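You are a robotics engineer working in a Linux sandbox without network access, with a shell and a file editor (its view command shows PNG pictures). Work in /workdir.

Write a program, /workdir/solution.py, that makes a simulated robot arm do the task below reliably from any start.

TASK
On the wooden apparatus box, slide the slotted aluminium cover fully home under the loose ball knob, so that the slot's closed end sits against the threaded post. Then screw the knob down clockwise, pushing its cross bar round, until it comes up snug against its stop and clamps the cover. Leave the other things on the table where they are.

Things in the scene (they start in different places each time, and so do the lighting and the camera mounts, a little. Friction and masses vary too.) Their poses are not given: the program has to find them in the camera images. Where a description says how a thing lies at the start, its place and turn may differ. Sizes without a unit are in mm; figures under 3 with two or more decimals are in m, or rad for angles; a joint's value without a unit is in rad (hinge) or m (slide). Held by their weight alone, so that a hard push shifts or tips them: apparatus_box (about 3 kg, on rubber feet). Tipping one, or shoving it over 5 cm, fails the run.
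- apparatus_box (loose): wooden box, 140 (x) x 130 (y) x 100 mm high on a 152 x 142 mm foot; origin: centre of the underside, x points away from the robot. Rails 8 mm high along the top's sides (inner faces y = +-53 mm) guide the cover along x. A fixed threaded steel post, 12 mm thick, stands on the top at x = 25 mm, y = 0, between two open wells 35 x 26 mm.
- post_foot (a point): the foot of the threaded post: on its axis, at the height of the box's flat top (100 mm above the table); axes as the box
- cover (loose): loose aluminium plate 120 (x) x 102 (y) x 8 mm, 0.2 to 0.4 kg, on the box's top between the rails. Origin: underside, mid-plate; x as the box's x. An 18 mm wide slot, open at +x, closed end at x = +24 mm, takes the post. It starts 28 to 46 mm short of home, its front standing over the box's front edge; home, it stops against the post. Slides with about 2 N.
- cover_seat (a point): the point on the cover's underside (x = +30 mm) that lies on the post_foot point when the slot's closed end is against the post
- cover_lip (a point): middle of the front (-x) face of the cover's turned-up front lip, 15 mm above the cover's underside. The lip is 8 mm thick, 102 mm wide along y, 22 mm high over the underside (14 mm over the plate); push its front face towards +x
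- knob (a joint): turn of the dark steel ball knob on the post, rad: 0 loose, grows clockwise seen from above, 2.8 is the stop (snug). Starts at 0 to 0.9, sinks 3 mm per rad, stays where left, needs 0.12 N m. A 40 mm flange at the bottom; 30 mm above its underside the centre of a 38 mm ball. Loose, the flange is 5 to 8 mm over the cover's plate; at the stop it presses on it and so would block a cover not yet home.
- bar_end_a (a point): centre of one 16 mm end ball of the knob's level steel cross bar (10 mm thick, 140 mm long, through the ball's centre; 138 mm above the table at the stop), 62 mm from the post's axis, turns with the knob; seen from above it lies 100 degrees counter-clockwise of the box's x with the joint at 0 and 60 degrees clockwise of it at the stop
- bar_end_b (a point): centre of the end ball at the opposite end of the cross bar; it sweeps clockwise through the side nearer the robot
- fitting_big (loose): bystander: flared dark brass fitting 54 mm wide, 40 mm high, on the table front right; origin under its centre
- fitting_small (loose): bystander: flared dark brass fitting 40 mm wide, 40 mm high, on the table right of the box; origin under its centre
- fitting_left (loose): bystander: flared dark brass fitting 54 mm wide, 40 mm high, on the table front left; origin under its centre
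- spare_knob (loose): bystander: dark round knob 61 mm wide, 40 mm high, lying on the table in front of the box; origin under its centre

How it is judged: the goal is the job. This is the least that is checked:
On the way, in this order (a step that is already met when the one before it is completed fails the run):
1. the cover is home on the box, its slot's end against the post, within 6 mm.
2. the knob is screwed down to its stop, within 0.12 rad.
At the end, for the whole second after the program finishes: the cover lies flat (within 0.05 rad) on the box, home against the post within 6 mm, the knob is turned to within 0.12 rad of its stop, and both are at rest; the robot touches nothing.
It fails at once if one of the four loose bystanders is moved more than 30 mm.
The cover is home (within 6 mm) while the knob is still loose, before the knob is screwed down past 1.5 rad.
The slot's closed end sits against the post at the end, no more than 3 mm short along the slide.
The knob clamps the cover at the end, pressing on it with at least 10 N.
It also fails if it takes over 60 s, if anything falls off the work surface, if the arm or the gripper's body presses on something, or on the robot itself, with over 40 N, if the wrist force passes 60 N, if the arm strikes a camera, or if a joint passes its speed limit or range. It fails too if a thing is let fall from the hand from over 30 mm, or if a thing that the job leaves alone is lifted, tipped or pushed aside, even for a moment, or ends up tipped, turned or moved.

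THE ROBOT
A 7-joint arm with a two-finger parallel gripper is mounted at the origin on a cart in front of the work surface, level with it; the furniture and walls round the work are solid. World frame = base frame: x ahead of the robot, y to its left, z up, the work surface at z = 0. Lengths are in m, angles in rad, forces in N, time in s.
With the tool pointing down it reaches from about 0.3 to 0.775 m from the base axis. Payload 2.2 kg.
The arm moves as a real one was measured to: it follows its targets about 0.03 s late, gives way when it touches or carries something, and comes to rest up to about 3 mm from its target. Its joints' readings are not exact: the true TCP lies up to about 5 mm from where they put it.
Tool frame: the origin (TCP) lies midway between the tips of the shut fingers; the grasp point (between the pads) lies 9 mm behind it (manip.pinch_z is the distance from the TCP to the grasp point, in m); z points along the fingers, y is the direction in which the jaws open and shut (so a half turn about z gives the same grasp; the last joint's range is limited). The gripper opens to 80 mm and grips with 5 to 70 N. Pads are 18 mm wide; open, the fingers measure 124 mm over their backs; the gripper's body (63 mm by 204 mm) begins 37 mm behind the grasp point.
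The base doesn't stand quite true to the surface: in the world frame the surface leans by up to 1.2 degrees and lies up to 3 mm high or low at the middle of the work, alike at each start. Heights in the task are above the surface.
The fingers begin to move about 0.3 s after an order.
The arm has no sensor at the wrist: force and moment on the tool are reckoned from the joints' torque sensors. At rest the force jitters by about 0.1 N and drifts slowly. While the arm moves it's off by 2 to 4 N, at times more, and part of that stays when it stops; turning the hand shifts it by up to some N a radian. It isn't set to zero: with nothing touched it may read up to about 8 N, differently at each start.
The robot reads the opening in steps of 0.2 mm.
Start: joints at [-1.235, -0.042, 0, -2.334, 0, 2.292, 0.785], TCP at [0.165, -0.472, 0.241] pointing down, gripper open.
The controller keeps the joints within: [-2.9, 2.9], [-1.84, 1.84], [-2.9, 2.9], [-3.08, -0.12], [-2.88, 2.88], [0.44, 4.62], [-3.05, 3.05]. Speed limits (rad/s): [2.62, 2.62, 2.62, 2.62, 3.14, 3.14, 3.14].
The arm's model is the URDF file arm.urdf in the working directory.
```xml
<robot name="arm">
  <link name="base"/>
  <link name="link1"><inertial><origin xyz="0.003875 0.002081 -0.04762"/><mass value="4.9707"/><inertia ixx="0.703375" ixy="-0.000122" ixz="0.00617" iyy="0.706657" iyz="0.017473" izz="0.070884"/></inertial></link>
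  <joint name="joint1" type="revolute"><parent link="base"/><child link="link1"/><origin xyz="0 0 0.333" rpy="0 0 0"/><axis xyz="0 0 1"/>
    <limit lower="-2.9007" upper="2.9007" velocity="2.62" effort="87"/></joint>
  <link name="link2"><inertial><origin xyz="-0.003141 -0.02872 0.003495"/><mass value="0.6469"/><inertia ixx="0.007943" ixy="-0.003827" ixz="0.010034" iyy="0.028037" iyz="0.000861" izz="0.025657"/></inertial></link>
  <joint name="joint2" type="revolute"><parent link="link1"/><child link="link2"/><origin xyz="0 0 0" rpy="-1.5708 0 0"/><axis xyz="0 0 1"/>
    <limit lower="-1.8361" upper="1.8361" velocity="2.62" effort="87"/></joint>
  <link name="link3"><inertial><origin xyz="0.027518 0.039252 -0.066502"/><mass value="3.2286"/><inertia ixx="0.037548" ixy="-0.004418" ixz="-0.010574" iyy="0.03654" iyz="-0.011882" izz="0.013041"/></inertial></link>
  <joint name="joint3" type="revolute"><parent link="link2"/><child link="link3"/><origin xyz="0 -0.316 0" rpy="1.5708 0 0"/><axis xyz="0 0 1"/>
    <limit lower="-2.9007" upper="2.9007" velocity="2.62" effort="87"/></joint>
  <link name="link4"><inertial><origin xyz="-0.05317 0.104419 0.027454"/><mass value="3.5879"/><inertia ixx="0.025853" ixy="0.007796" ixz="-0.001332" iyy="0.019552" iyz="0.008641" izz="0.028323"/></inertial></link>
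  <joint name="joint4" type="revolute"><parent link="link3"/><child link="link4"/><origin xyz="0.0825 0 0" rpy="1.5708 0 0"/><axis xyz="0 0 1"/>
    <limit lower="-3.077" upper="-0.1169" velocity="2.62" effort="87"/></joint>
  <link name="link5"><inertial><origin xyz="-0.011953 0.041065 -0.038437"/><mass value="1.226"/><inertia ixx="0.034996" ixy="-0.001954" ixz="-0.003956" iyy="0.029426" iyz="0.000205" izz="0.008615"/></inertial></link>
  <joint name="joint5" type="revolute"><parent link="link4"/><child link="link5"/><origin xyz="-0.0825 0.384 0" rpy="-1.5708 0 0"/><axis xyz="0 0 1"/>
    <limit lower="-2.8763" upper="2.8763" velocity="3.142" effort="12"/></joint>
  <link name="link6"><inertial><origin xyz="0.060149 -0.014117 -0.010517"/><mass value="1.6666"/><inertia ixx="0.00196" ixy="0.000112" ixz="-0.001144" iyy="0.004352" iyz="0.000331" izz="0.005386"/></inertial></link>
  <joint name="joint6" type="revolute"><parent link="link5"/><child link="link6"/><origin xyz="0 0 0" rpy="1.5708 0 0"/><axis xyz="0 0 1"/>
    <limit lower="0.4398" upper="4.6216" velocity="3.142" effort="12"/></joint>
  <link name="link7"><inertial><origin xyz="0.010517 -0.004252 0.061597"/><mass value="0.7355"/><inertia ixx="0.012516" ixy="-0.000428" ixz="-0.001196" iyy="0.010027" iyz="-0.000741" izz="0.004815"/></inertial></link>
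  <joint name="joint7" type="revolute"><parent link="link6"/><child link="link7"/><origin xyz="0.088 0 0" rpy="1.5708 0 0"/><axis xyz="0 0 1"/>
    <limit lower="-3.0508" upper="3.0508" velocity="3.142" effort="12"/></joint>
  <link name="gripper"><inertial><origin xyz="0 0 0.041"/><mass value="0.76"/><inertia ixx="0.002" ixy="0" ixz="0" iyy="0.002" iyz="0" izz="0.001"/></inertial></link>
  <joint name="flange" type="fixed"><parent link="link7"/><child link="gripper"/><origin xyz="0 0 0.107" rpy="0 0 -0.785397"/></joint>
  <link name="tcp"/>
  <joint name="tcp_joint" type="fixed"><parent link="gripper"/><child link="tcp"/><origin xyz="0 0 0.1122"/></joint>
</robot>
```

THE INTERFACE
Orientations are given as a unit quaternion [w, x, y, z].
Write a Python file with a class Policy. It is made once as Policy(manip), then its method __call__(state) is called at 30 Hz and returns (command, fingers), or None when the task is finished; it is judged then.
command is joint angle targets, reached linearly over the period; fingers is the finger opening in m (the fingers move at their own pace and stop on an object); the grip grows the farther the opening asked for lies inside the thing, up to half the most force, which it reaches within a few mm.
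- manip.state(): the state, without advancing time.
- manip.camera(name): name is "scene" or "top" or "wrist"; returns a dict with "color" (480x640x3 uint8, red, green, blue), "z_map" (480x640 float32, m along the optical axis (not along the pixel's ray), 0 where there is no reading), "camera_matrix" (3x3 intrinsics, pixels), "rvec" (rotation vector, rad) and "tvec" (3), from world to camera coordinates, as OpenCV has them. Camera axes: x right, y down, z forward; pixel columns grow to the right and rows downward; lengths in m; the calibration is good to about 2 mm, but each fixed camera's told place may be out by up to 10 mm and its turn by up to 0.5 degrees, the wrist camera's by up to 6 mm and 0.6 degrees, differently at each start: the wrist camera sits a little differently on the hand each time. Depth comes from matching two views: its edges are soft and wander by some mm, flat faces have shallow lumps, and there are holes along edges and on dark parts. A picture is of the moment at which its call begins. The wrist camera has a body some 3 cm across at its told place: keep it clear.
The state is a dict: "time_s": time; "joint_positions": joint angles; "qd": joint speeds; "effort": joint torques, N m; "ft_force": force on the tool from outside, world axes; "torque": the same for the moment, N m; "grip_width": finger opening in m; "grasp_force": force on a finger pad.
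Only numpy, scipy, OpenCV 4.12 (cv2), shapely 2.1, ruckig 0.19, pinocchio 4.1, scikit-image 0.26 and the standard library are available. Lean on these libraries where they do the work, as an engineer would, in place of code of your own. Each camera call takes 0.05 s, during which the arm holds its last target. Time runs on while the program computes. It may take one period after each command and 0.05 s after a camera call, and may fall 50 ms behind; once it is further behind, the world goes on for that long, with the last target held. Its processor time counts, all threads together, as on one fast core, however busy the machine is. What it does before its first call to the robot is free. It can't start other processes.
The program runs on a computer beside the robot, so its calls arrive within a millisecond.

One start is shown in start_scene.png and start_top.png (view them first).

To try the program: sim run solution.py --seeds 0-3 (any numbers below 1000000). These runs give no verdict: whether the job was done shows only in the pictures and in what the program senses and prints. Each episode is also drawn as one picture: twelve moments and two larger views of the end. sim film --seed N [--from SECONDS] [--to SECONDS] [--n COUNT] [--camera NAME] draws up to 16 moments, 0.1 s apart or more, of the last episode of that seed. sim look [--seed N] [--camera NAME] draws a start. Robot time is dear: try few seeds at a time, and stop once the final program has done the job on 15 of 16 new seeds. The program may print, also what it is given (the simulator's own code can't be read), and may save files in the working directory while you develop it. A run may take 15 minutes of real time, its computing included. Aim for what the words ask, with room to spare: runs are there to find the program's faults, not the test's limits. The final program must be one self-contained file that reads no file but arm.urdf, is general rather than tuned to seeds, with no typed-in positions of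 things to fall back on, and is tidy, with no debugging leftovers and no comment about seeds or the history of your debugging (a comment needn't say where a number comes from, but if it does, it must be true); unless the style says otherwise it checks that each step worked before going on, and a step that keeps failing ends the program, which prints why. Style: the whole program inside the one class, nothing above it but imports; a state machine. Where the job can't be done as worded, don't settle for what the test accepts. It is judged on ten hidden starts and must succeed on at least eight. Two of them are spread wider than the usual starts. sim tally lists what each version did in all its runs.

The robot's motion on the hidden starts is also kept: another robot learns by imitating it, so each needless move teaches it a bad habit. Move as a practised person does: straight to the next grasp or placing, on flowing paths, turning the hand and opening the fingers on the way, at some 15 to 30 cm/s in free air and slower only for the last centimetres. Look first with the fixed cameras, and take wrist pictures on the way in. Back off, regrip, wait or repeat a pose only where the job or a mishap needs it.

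```bash
cd /workdir; ls -la; sim --help; nproc
```

View /workdir/start_scene.png

View /workdir/start_top.png

```text
total 948
drwxr-xr-x  3 agent agent   4096 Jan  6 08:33 .
drwxr-xr-x 23 root  root    4096 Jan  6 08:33 ..
-rw-r--r--  1 agent agent   3568 Jan  1  1970 arm.urdf
drwxr-xr-x  2 agent agent   4096 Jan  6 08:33 pics
-rw-r--r--  1 agent agent 493175 Jan  1  1970 start_scene.png
-rw-r--r--  1 agent agent 455023 Jan  1  1970 start_top.png
usage: sim [-h] {run,look,film,tally} ...

positional arguments:
  {run,look,film,tally}

options:
  -h, --help            show this help message and exit
4
```

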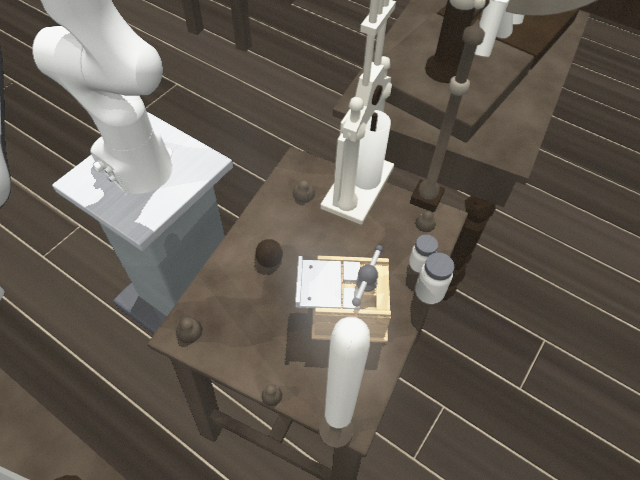

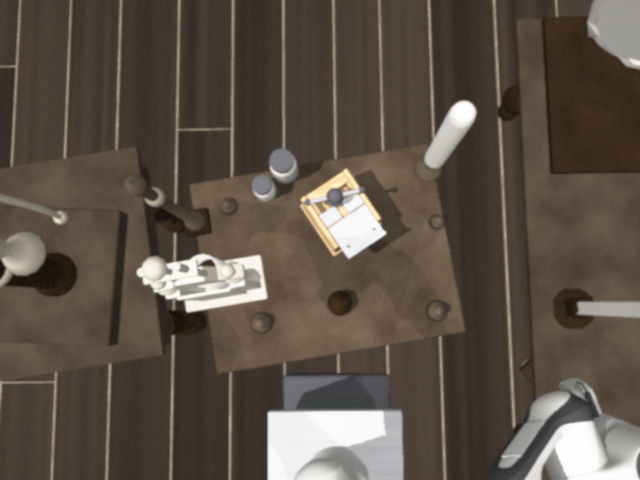

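```bash
cd /workdir; for c in run look film tally; do sim $c --help; done; ls pics; cat > cap.py <<'E'
import numpy as np, pickle, os, time
class Policy:
    def __init__(s, manip):
        s.m=manip
        print([a for a in dir(manip) if not a.startswith('_')], manip.pinch_z)
    def __call__(s, st):
        d={n:s.m.camera(n) for n in ('scene','top','wrist')}
        d['state']=st
        i=0
        while os.path.exists(f'data/cap{i}.pkl'): i+=1
        pickle.dump(d,open(f'data/cap{i}.pkl','wb'))
        print(i,st)
        return None
E
mkdir -p data; sim run cap.py --seeds 0-5; ls data pics
```

```text
usage: sim run [-h] [--seeds SEEDS] [--film] program

positional arguments:
  program

options:
  -h, --help     show this help message and exit
  --seeds SEEDS
  --film
usage: sim look [-h] [--seed SEED] [--camera CAMERA]

options:
  -h, --help       show this help message and exit
  --seed SEED
  --camera CAMERA
usage: sim film [-h] [--seed SEED] [--from START] [--to STOP] [--n N]
                [--camera CAMERA]

options:
  -h, --help       show this help message and exit
  --seed SEED
  --from START
  --to STOP
  --n N
  --camera CAMERA
usage: sim tally [-h] [program]

positional arguments:
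  program

options:
  -h, --help  show this help message and exit
seed 0: ran (1.45 s)
  peaks (forces smoothed over 0.04 s; joint_speed as a share of its limit): {'wrist_N': 0.04, 'joint_speed': 0.0}
  printed:
    ['Unreachable', 'camera', 'pinch_z', 'state'] 0.0088
    2 {'time_s': 0.0, 'joint_positions': array([-1.23511126e+00, -4.18842737e-02,  1.21631372e-04, -2.33592656e+00,
            3.70755220e-05,  2.29211621e+00,  7.85439217e-01]), 'qd': array([-8.55581135e-04, -2.41506345e-04, -8.19440658e-04,  5.91844454e-05,
            1.95781065e-04,  1.38638051e-03,  1.85588484e-04]), 'effort': array([ -1.39935839, -29.18896984,  -1.40192313,  23.15514591,
             0.26144074,   3.13496033,   0.18590832]), 'ft_force': array([ 1.86156737,  1.73561169, -2.78962641]), 'torque': array([ 0.28906063, -0.1847091 ,  0.0770971 ]), 'grasp_force': 0.0, 'grip_width': 0.080442}
seed 1: ran (1.45 s)
  peaks (forces smoothed over 0.04 s; joint_speed as a share of its limit): {'wrist_N': 0.04, 'joint_speed': 0.0}
  printed:
    ['Unreachable', 'camera', 'pinch_z', 'state'] 0.0088
    3 {'time_s': 0.0, 'joint_positions': array([-1.23509754e+00, -4.18717074e-02,  1.02508911e-04, -2.33594021e+00,
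            4.09489647e-05,  2.29215248e+00,  7.85412115e-01]), 'qd': array([-7.38611763e-04,  5.55539806e-05,  7.06651983e-04,  7.51169516e-04,
            2.96188362e-04,  7.79218148e-04,  4.14752805e-04]), 'effort': array([  0.48384253, -28.00448659,   0.47732596,  20.95757073,
             0.49488056,   2.33915385,   0.07457787]), 'ft_force': array([-0.25052581, -2.96815881, -0.75478377]), 'torque': array([-0.00921976,  0.00188439, -0.02832749]), 'grasp_force': 0.0, 'grip_width': 0.080442}
seed 2: ran (1.45 s)
  peaks (forces smoothed over 0.04 s; joint_speed as a share of its limit): {'wrist_N': 0.04, 'joint_speed': 0.0}
  printed:
    ['Unreachable', 'camera', 'pinch_z', 'state'] 0.0088
    0 {'time_s': 0.0, 'joint_positions': array([-1.23507909e+00, -4.18712380e-02,  1.11327849e-04, -2.33592784e+00,
            2.60307484e-05,  2.29216348e+00,  7.85421253e-01]), 'qd': array([ 0.00044294,  0.0003747 ,  0.00032238, -0.00052396,  0.00019744,
            0.00037108,  0.00016749]), 'effort': array([ -0.07536374, -28.94739799,  -0.09810262,  22.59185615,
             0.30997537,   2.78547729,   0.08633673]), 'ft_force': array([-0.15565559, -0.05108201, -2.74355276]), 'torque': array([ 0.05024453, -0.20697016, -0.00102862]), 'grasp_force': 0.0, 'grip_width': 0.080442}
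seed 3: ran (1.45 s)
  peaks (forces smoothed over 0.04 s; joint_speed as a share of its limit): {'wrist_N': 0.04, 'joint_speed': 0.0}
  printed:
    ['Unreachable', 'camera', 'pinch_z', 'state'] 0.0088
    1 {'time_s': 0.0, 'joint_positions': array([-1.23509239e+00, -4.18737052e-02,  9.76324871e-05, -2.33592940e+00,
            5.94037250e-05,  2.29214525e+00,  7.85425576e-01]), 'qd': array([ 2.54069337e-05,  5.32568732e-04, -3.14838307e-04, -3.37721348e-04,
           -1.90086893e-04, -3.14641014e-04,  6.31820000e-05]), 'effort': array([ -0.90839492, -26.63045723,  -0.94689068,  20.71289523,
             0.41434363,   2.41633249,   0.16345482]), 'ft_force': array([1.2185758 , 0.86574639, 1.81436451]), 'torque': array([-0.02158494, -0.08922239,  0.05015719]), 'grasp_force': 0.0, 'grip_width': 0.080442}
seed 4: ran (1.45 s)
  peaks (forces smoothed over 0.04 s; joint_speed as a share of its limit): {'wrist_N': 0.04, 'joint_speed': 0.0}
  printed:
    ['Unreachable', 'camera', 'pinch_z', 'state'] 0.0088
    5 {'time_s': 0.0, 'joint_positions': array([-1.23509431e+00, -4.18711301e-02,  1.07455843e-04, -2.33591841e+00,
            4.38092607e-05,  2.29214432e+00,  7.85395821e-01]), 'qd': array([-2.86960988e-04, -2.65438873e-04, -5.24207178e-04,  2.47833104e-04,
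            1.16695627e-04,  1.18242546e-05,  6.11080546e-05]), 'effort': array([  1.74653049, -27.99403953,   1.68718345,  21.84582214,
             1.12995969,   2.69053331,   0.26473677]), 'ft_force': array([-4.02013972, -1.12824893, -0.76077741]), 'torque': array([-0.18894559,  0.57049043,  0.19413642]), 'grasp_force': 0.0, 'grip_width': 0.080442}
seed 5: ran (1.45 s)
  peaks (forces smoothed over 0.04 s; joint_speed as a share of its limit): {'wrist_N': 0.04, 'joint_speed': 0.0}
  printed:
    ['Unreachable', 'camera', 'pinch_z', 'state'] 0.0088
    4 {'time_s': 0.0, 'joint_positions': array([-1.23509135e+00, -4.18856694e-02,  1.03890453e-04, -2.33595031e+00,
            4.64140540e-05,  2.29212709e+00,  7.85391668e-01]), 'qd': array([-4.48025315e-04, -6.19278223e-04,  8.62553562e-05,  4.67150956e-05,
            1.62494856e-04, -8.36792457e-04, -4.02658144e-04]), 'effort': array([  0.47359734, -27.41489643,   0.43131285,  20.66710091,
             0.66757268,   1.9058189 ,  -0.0385429 ]), 'ft_force': array([-0.36922281, -1.76257648, -0.62174872]), 'torque': array([-0.64437954,  0.18981467, -0.14791519]), 'grasp_force': 0.0, 'grip_width': 0.080442}
6 run
data:
cap0.pkl
cap1.pkl
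cap2.pkl
cap3.pkl
cap4.pkl
cap5.pkl

pics:
```

```bash
cd /workdir; cat > v.py <<'E'
import pickle,numpy as np,cv2
np.set_printoptions(precision=3,suppress=True)
rows=[]
for i in range(6):
    d=pickle.load(open(f'data/cap{i}.pkl','rb'))
    for n in ('scene','top','wrist'):
        c=d[n];R=cv2.Rodrigues(np.array(c['rvec']))[0];print(i,n,-R.T@np.ravel(c['tvec']),R[2],R[0],c['camera_matrix'][0],c['camera_matrix'][1])
    rows.append(np.hstack([d[n]['color'] for n in ('scene','top','wrist')]))
cv2.imwrite('a.png',np.vstack(rows[:3])[...,::-1]);cv2.imwrite('b.png',np.vstack(rows[3:])[...,::-1])
E
python3 v.py
```

View /workdir/a.png

View /workdir/b.png

```text
0 scene [ 0.817 -0.479  1.006] [-0.289  0.438 -0.851] [0.826 0.564 0.01 ] [536.56    0.    316.242] [  0.    536.56  243.611]
0 top [0.37  0.016 1.441] [ 0.11  -0.011 -0.994] [-0.03  -1.     0.008] [576.027   0.    327.706] [  0.    576.027 242.534]
0 wrist [ 0.189 -0.543  0.333] [-0.115  0.334 -0.936] [-0.944 -0.329 -0.001] [384.316   0.    315.424] [  0.    384.316 238.357]
1 scene [ 0.828 -0.467  1.01 ] [-0.295  0.445 -0.845] [0.821 0.57  0.014] [536.56    0.    316.242] [  0.    536.56  243.611]
1 top [0.385 0.016 1.435] [ 0.095 -0.015 -0.995] [-0.012 -1.     0.013] [576.027   0.    327.706] [  0.    576.027 242.534]
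1 wrist [ 0.189 -0.543  0.333] [-0.115  0.334 -0.936] [-0.944 -0.329 -0.001] [384.316   0.    315.424] [  0.    384.316 238.357]
2 scene [ 0.823 -0.482  1.001] [-0.307  0.444 -0.842] [ 0.834  0.551 -0.014] [536.56    0.    316.242] [  0.    536.56  243.611]
2 top [0.385 0.035 1.415] [ 0.111 -0.016 -0.994] [-0.    -1.     0.016] [576.027   0.    327.706] [  0.    576.027 242.534]
2 wrist [ 0.189 -0.543  0.333] [-0.115  0.334 -0.936] [-0.944 -0.329 -0.001] [384.316   0.    315.424] [  0.    384.316 238.357]
3 scene [ 0.841 -0.463  1.   ] [-0.279  0.446 -0.85 ] [0.843 0.538 0.005] [536.56    0.    316.242] [  0.    536.56  243.611]
3 top [0.38  0.025 1.407] [ 0.087 -0.019 -0.996] [-0.019 -1.     0.017] [576.027   0.    327.706] [  0.    576.027 242.534]
3 wrist [ 0.189 -0.543  0.333] [-0.115  0.334 -0.936] [-0.944 -0.329 -0.001] [384.316   0.    315.424] [  0.    384.316 238.357]
4 scene [ 0.832 -0.452  1.   ] [-0.284  0.444 -0.85 ] [ 0.85   0.526 -0.01 ] [536.56    0.    316.242] [  0.    536.56  243.611]
4 top [0.359 0.023 1.433] [ 0.12  -0.019 -0.993] [-0.023 -1.     0.017] [576.027   0.    327.706] [  0.    576.027 242.534]
4 wrist [ 0.189 -0.543  0.333] [-0.115  0.334 -0.936] [-0.944 -0.329 -0.001] [384.316   0.    315.424] [  0.    384.316 238.357]
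5 scene [ 0.833 -0.457  1.025] [-0.29   0.417 -0.861] [0.821 0.571 0.   ] [536.56    0.    316.242] [  0.    536.56  243.611]
5 top [0.383 0.023 1.402] [ 0.113 -0.023 -0.993] [-0.036 -0.999  0.019] [576.027   0.    327.706] [  0.    576.027 242.534]
5 wrist [ 0.189 -0.543  0.333] [-0.115  0.334 -0.936] [-0.944 -0.329 -0.001] [384.316   0.    315.424] [  0.    384.316 238.357]
```

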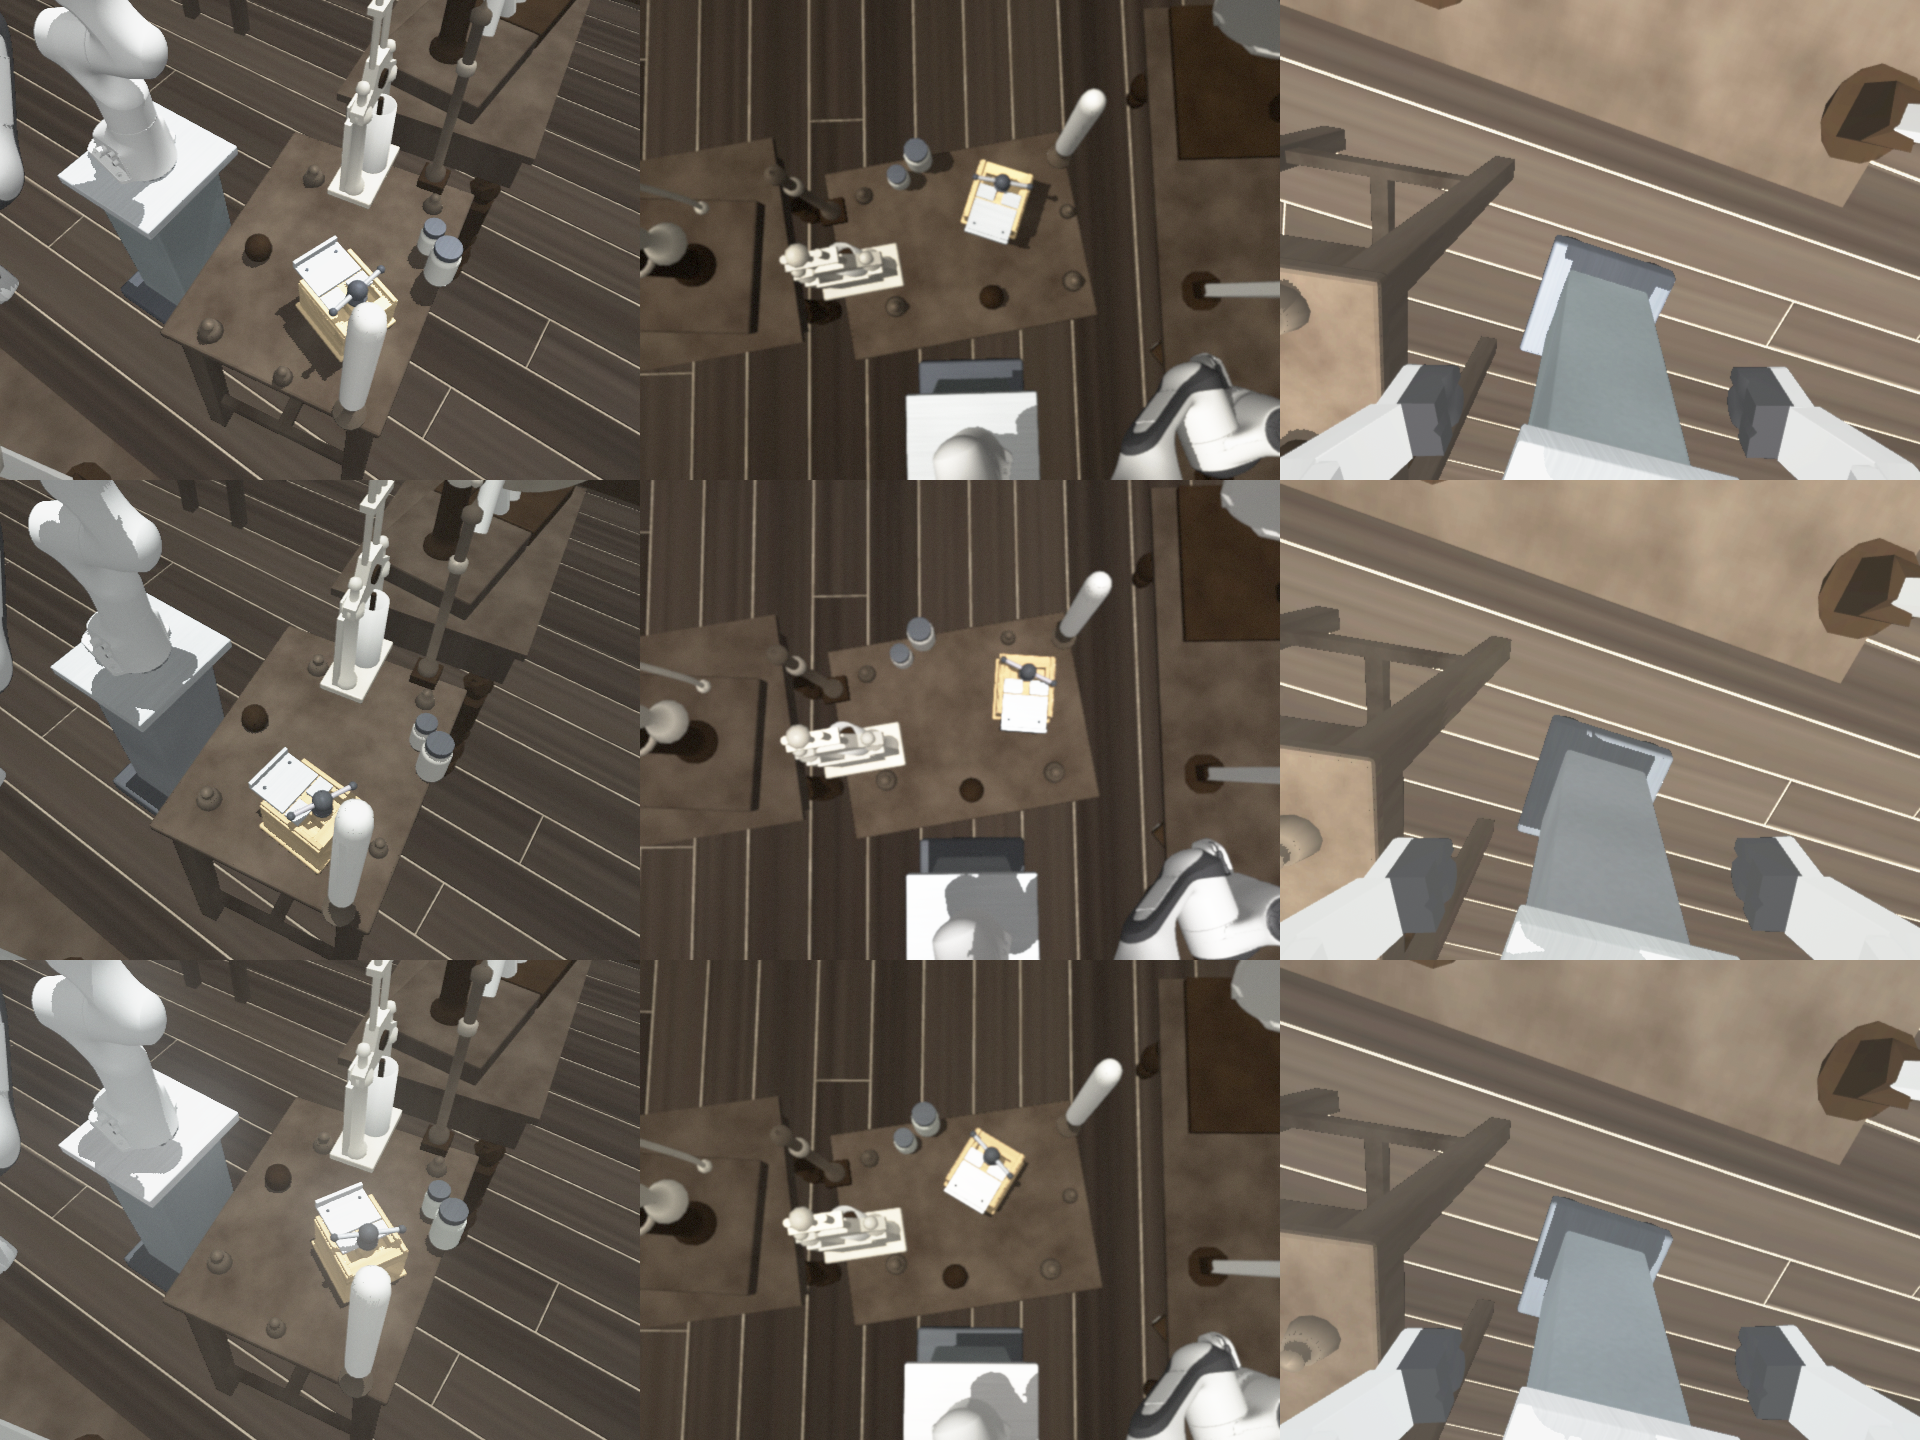

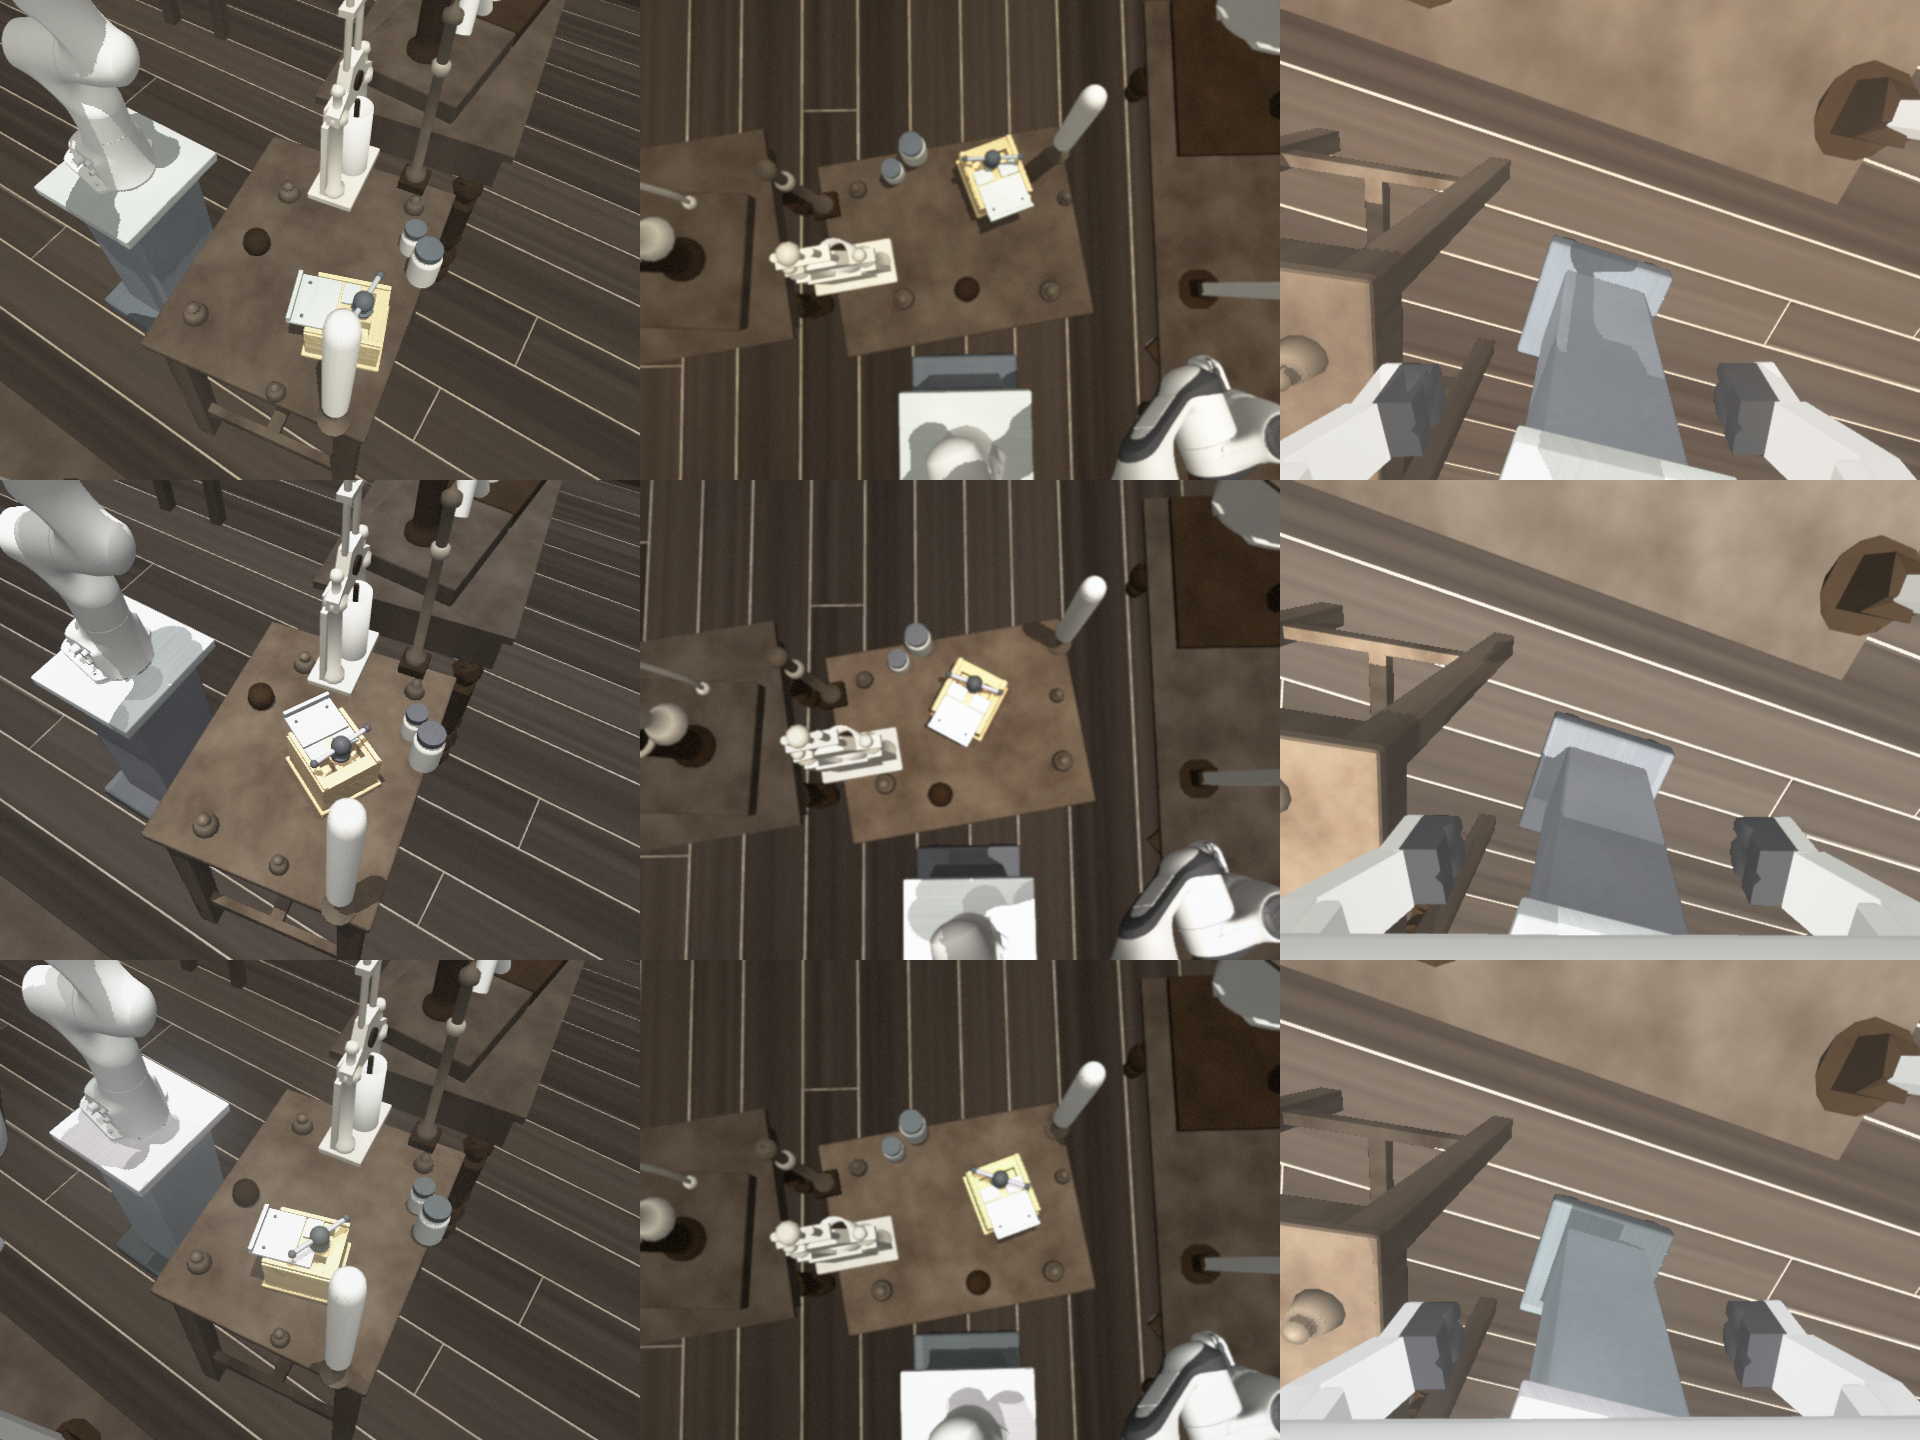

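```bash
cd /workdir; cat > u.py <<'E'
import pickle,numpy as np,cv2
np.set_printoptions(precision=4,suppress=True,linewidth=160)
def cloud(c):
    R=cv2.Rodrigues(np.array(c['rvec']))[0];K=c['camera_matrix'];z=c['z_map']
    v,u=np.mgrid[:480,:640]
    P=np.stack([(u-K[0,2])/K[0,0]*z,(v-K[1,2])/K[1,1]*z,z],-1)
    return (P-np.ravel(c['tvec']))@R, z>0
def hm(P,x0,x1,y0,y1,res,z0,z1,rad=1):
    W=int((y1-y0)/res);H=int((x1-x0)/res);im=np.zeros((H,W,3),np.uint8)
    P=P[np.argsort(P[:,2])]
    r=((x1-P[:,0])/res).astype(int);c=((y1-P[:,1])/res).astype(int)
    ok=(r>=0)&(r<H-rad)&(c>=0)&(c<W-rad)&(P[:,2]>-.05)
    col=cv2.applyColorMap(np.clip((P[ok,2]-z0)/(z1-z0)*255,0,255).astype(np.uint8)[:,None],cv2.COLORMAP_TURBO)[:,0]
    for a in range(rad):
        for b in range(rad): im[r[ok]+a,c[ok]+b]=col
    return im
E
cat > v.py <<'E'
from u import *
rows=[]
for i in (0,3):
    d=pickle.load(open(f'data/cap{i}.pkl','rb'))
    r=[]
    for n in ('scene','top'):
        P,ok=cloud(d[n]); r.append(hm(P[ok],.2,.9,-.45,.45,.001,-.02,.2,2))
    rows.append(np.hstack(r))
    P,ok=cloud(d['scene']);P=P[ok]
    m=(P[:,0]>.65)&(P[:,0]<.85)&(P[:,1]<-.15)&(P[:,1]>-.4)&(P[:,2]>.15);print(P[m].min(0),P[m].max(0))
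    P,ok=cloud(d['top']);P=P[ok]
    m=(P[:,0]>.65)&(P[:,0]<.85)&(P[:,1]<-.15)&(P[:,1]>-.4)&(P[:,2]>.15);print(P[m].min(0),P[m].max(0))
    m=(P[:,0]>.3)&(P[:,0]<.85)&(P[:,1]<.5)&(P[:,1]>.1)&(P[:,2]>.15);print(P[m].min(0),P[m].max(0))
cv2.imwrite('a.png',np.vstack(rows))
import pinocchio as pin
m=pin.buildModelFromUrdf('arm.urdf');da=m.createData();pin.framesForwardKinematics(m,da,d['state']['joint_positions'])
T=da.oMf[m.getFrameId('tcp')];c=d['wrist'];R=cv2.Rodrigues(np.array(c['rvec']))[0]
print(T, T.inverse()*pin.SE3(R.T,-R.T@np.ravel(c['tvec'])))
E
python3 v.py
```

View /workdir/a.png

```text
[ 0.6645 -0.2545  0.1502] [ 0.752  -0.1541  0.435 ]
[ 0.7103 -0.262   0.1507] [ 0.8163 -0.2092  0.4459]
[0.4218 0.182  0.1502] [0.7075 0.4993 0.6049]
[ 0.6786 -0.2602  0.15  ] [ 0.7614 -0.1583  0.4332]
[ 0.6992 -0.2647  0.1516] [ 0.7568 -0.1985  0.4344]
[0.4048 0.192  0.1501] [0.6142 0.4994 0.5637]
  R =
    0.329486     -0.94416 -0.000599471
   -0.944159    -0.329486   0.00182015
 -0.00191603 -3.37172e-05    -0.999998
  p =  0.164521 -0.471358  0.240507
   R =
-0.000875492     -0.93625    -0.351333
    0.999999 -0.000592636 -0.000912626
 0.000646233    -0.351334      0.93625
  p =   0.0753827 0.000282656  -0.0924863
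```

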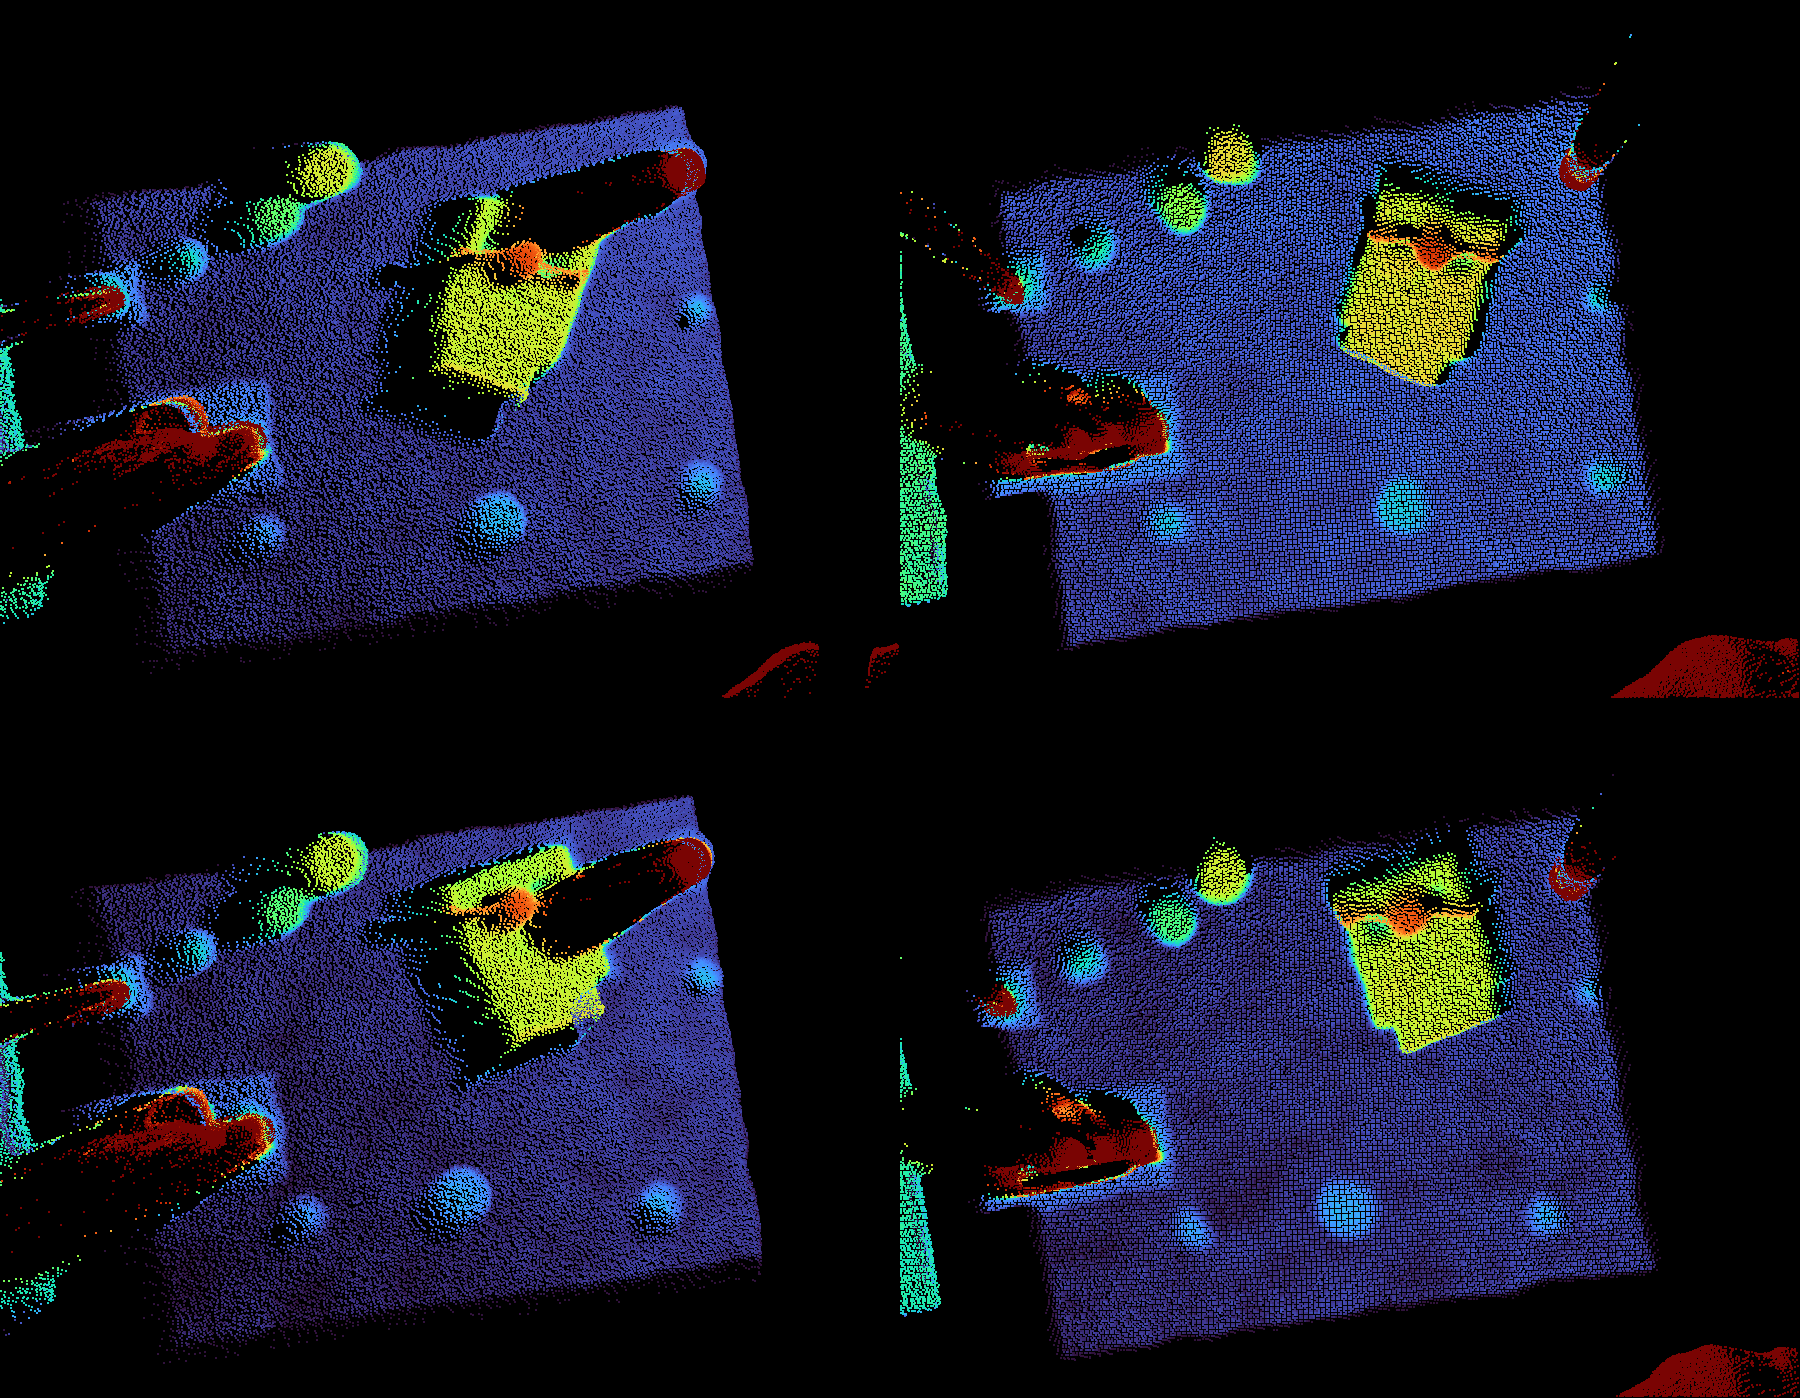

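```bash
cd /workdir; time (for s in $(seq 10 33); do sim look --seed $s --camera top; done) 2>&1 | tail -5; ls pics
```

```text
picture: /workdir/pics/look_20.png
picture: /workdir/pics/look_21.png
picture: /workdir/pics/look_22.png
picture: /workdir/pics/look_23.png
picture: /workdir/pics/look_24.png
look_1.png
look_10.png
look_11.png
look_12.png
look_13.png
look_14.png
look_15.png
look_16.png
look_17.png
look_18.png
look_19.png
look_2.png
look_20.png
look_21.png
look_22.png
look_23.png
look_24.png
look_3.png
look_4.png
look_5.png
look_6.png
look_7.png
look_8.png
look_9.png

real	1m1.401s
user	0m0.767s
sys	0m0.226s
```

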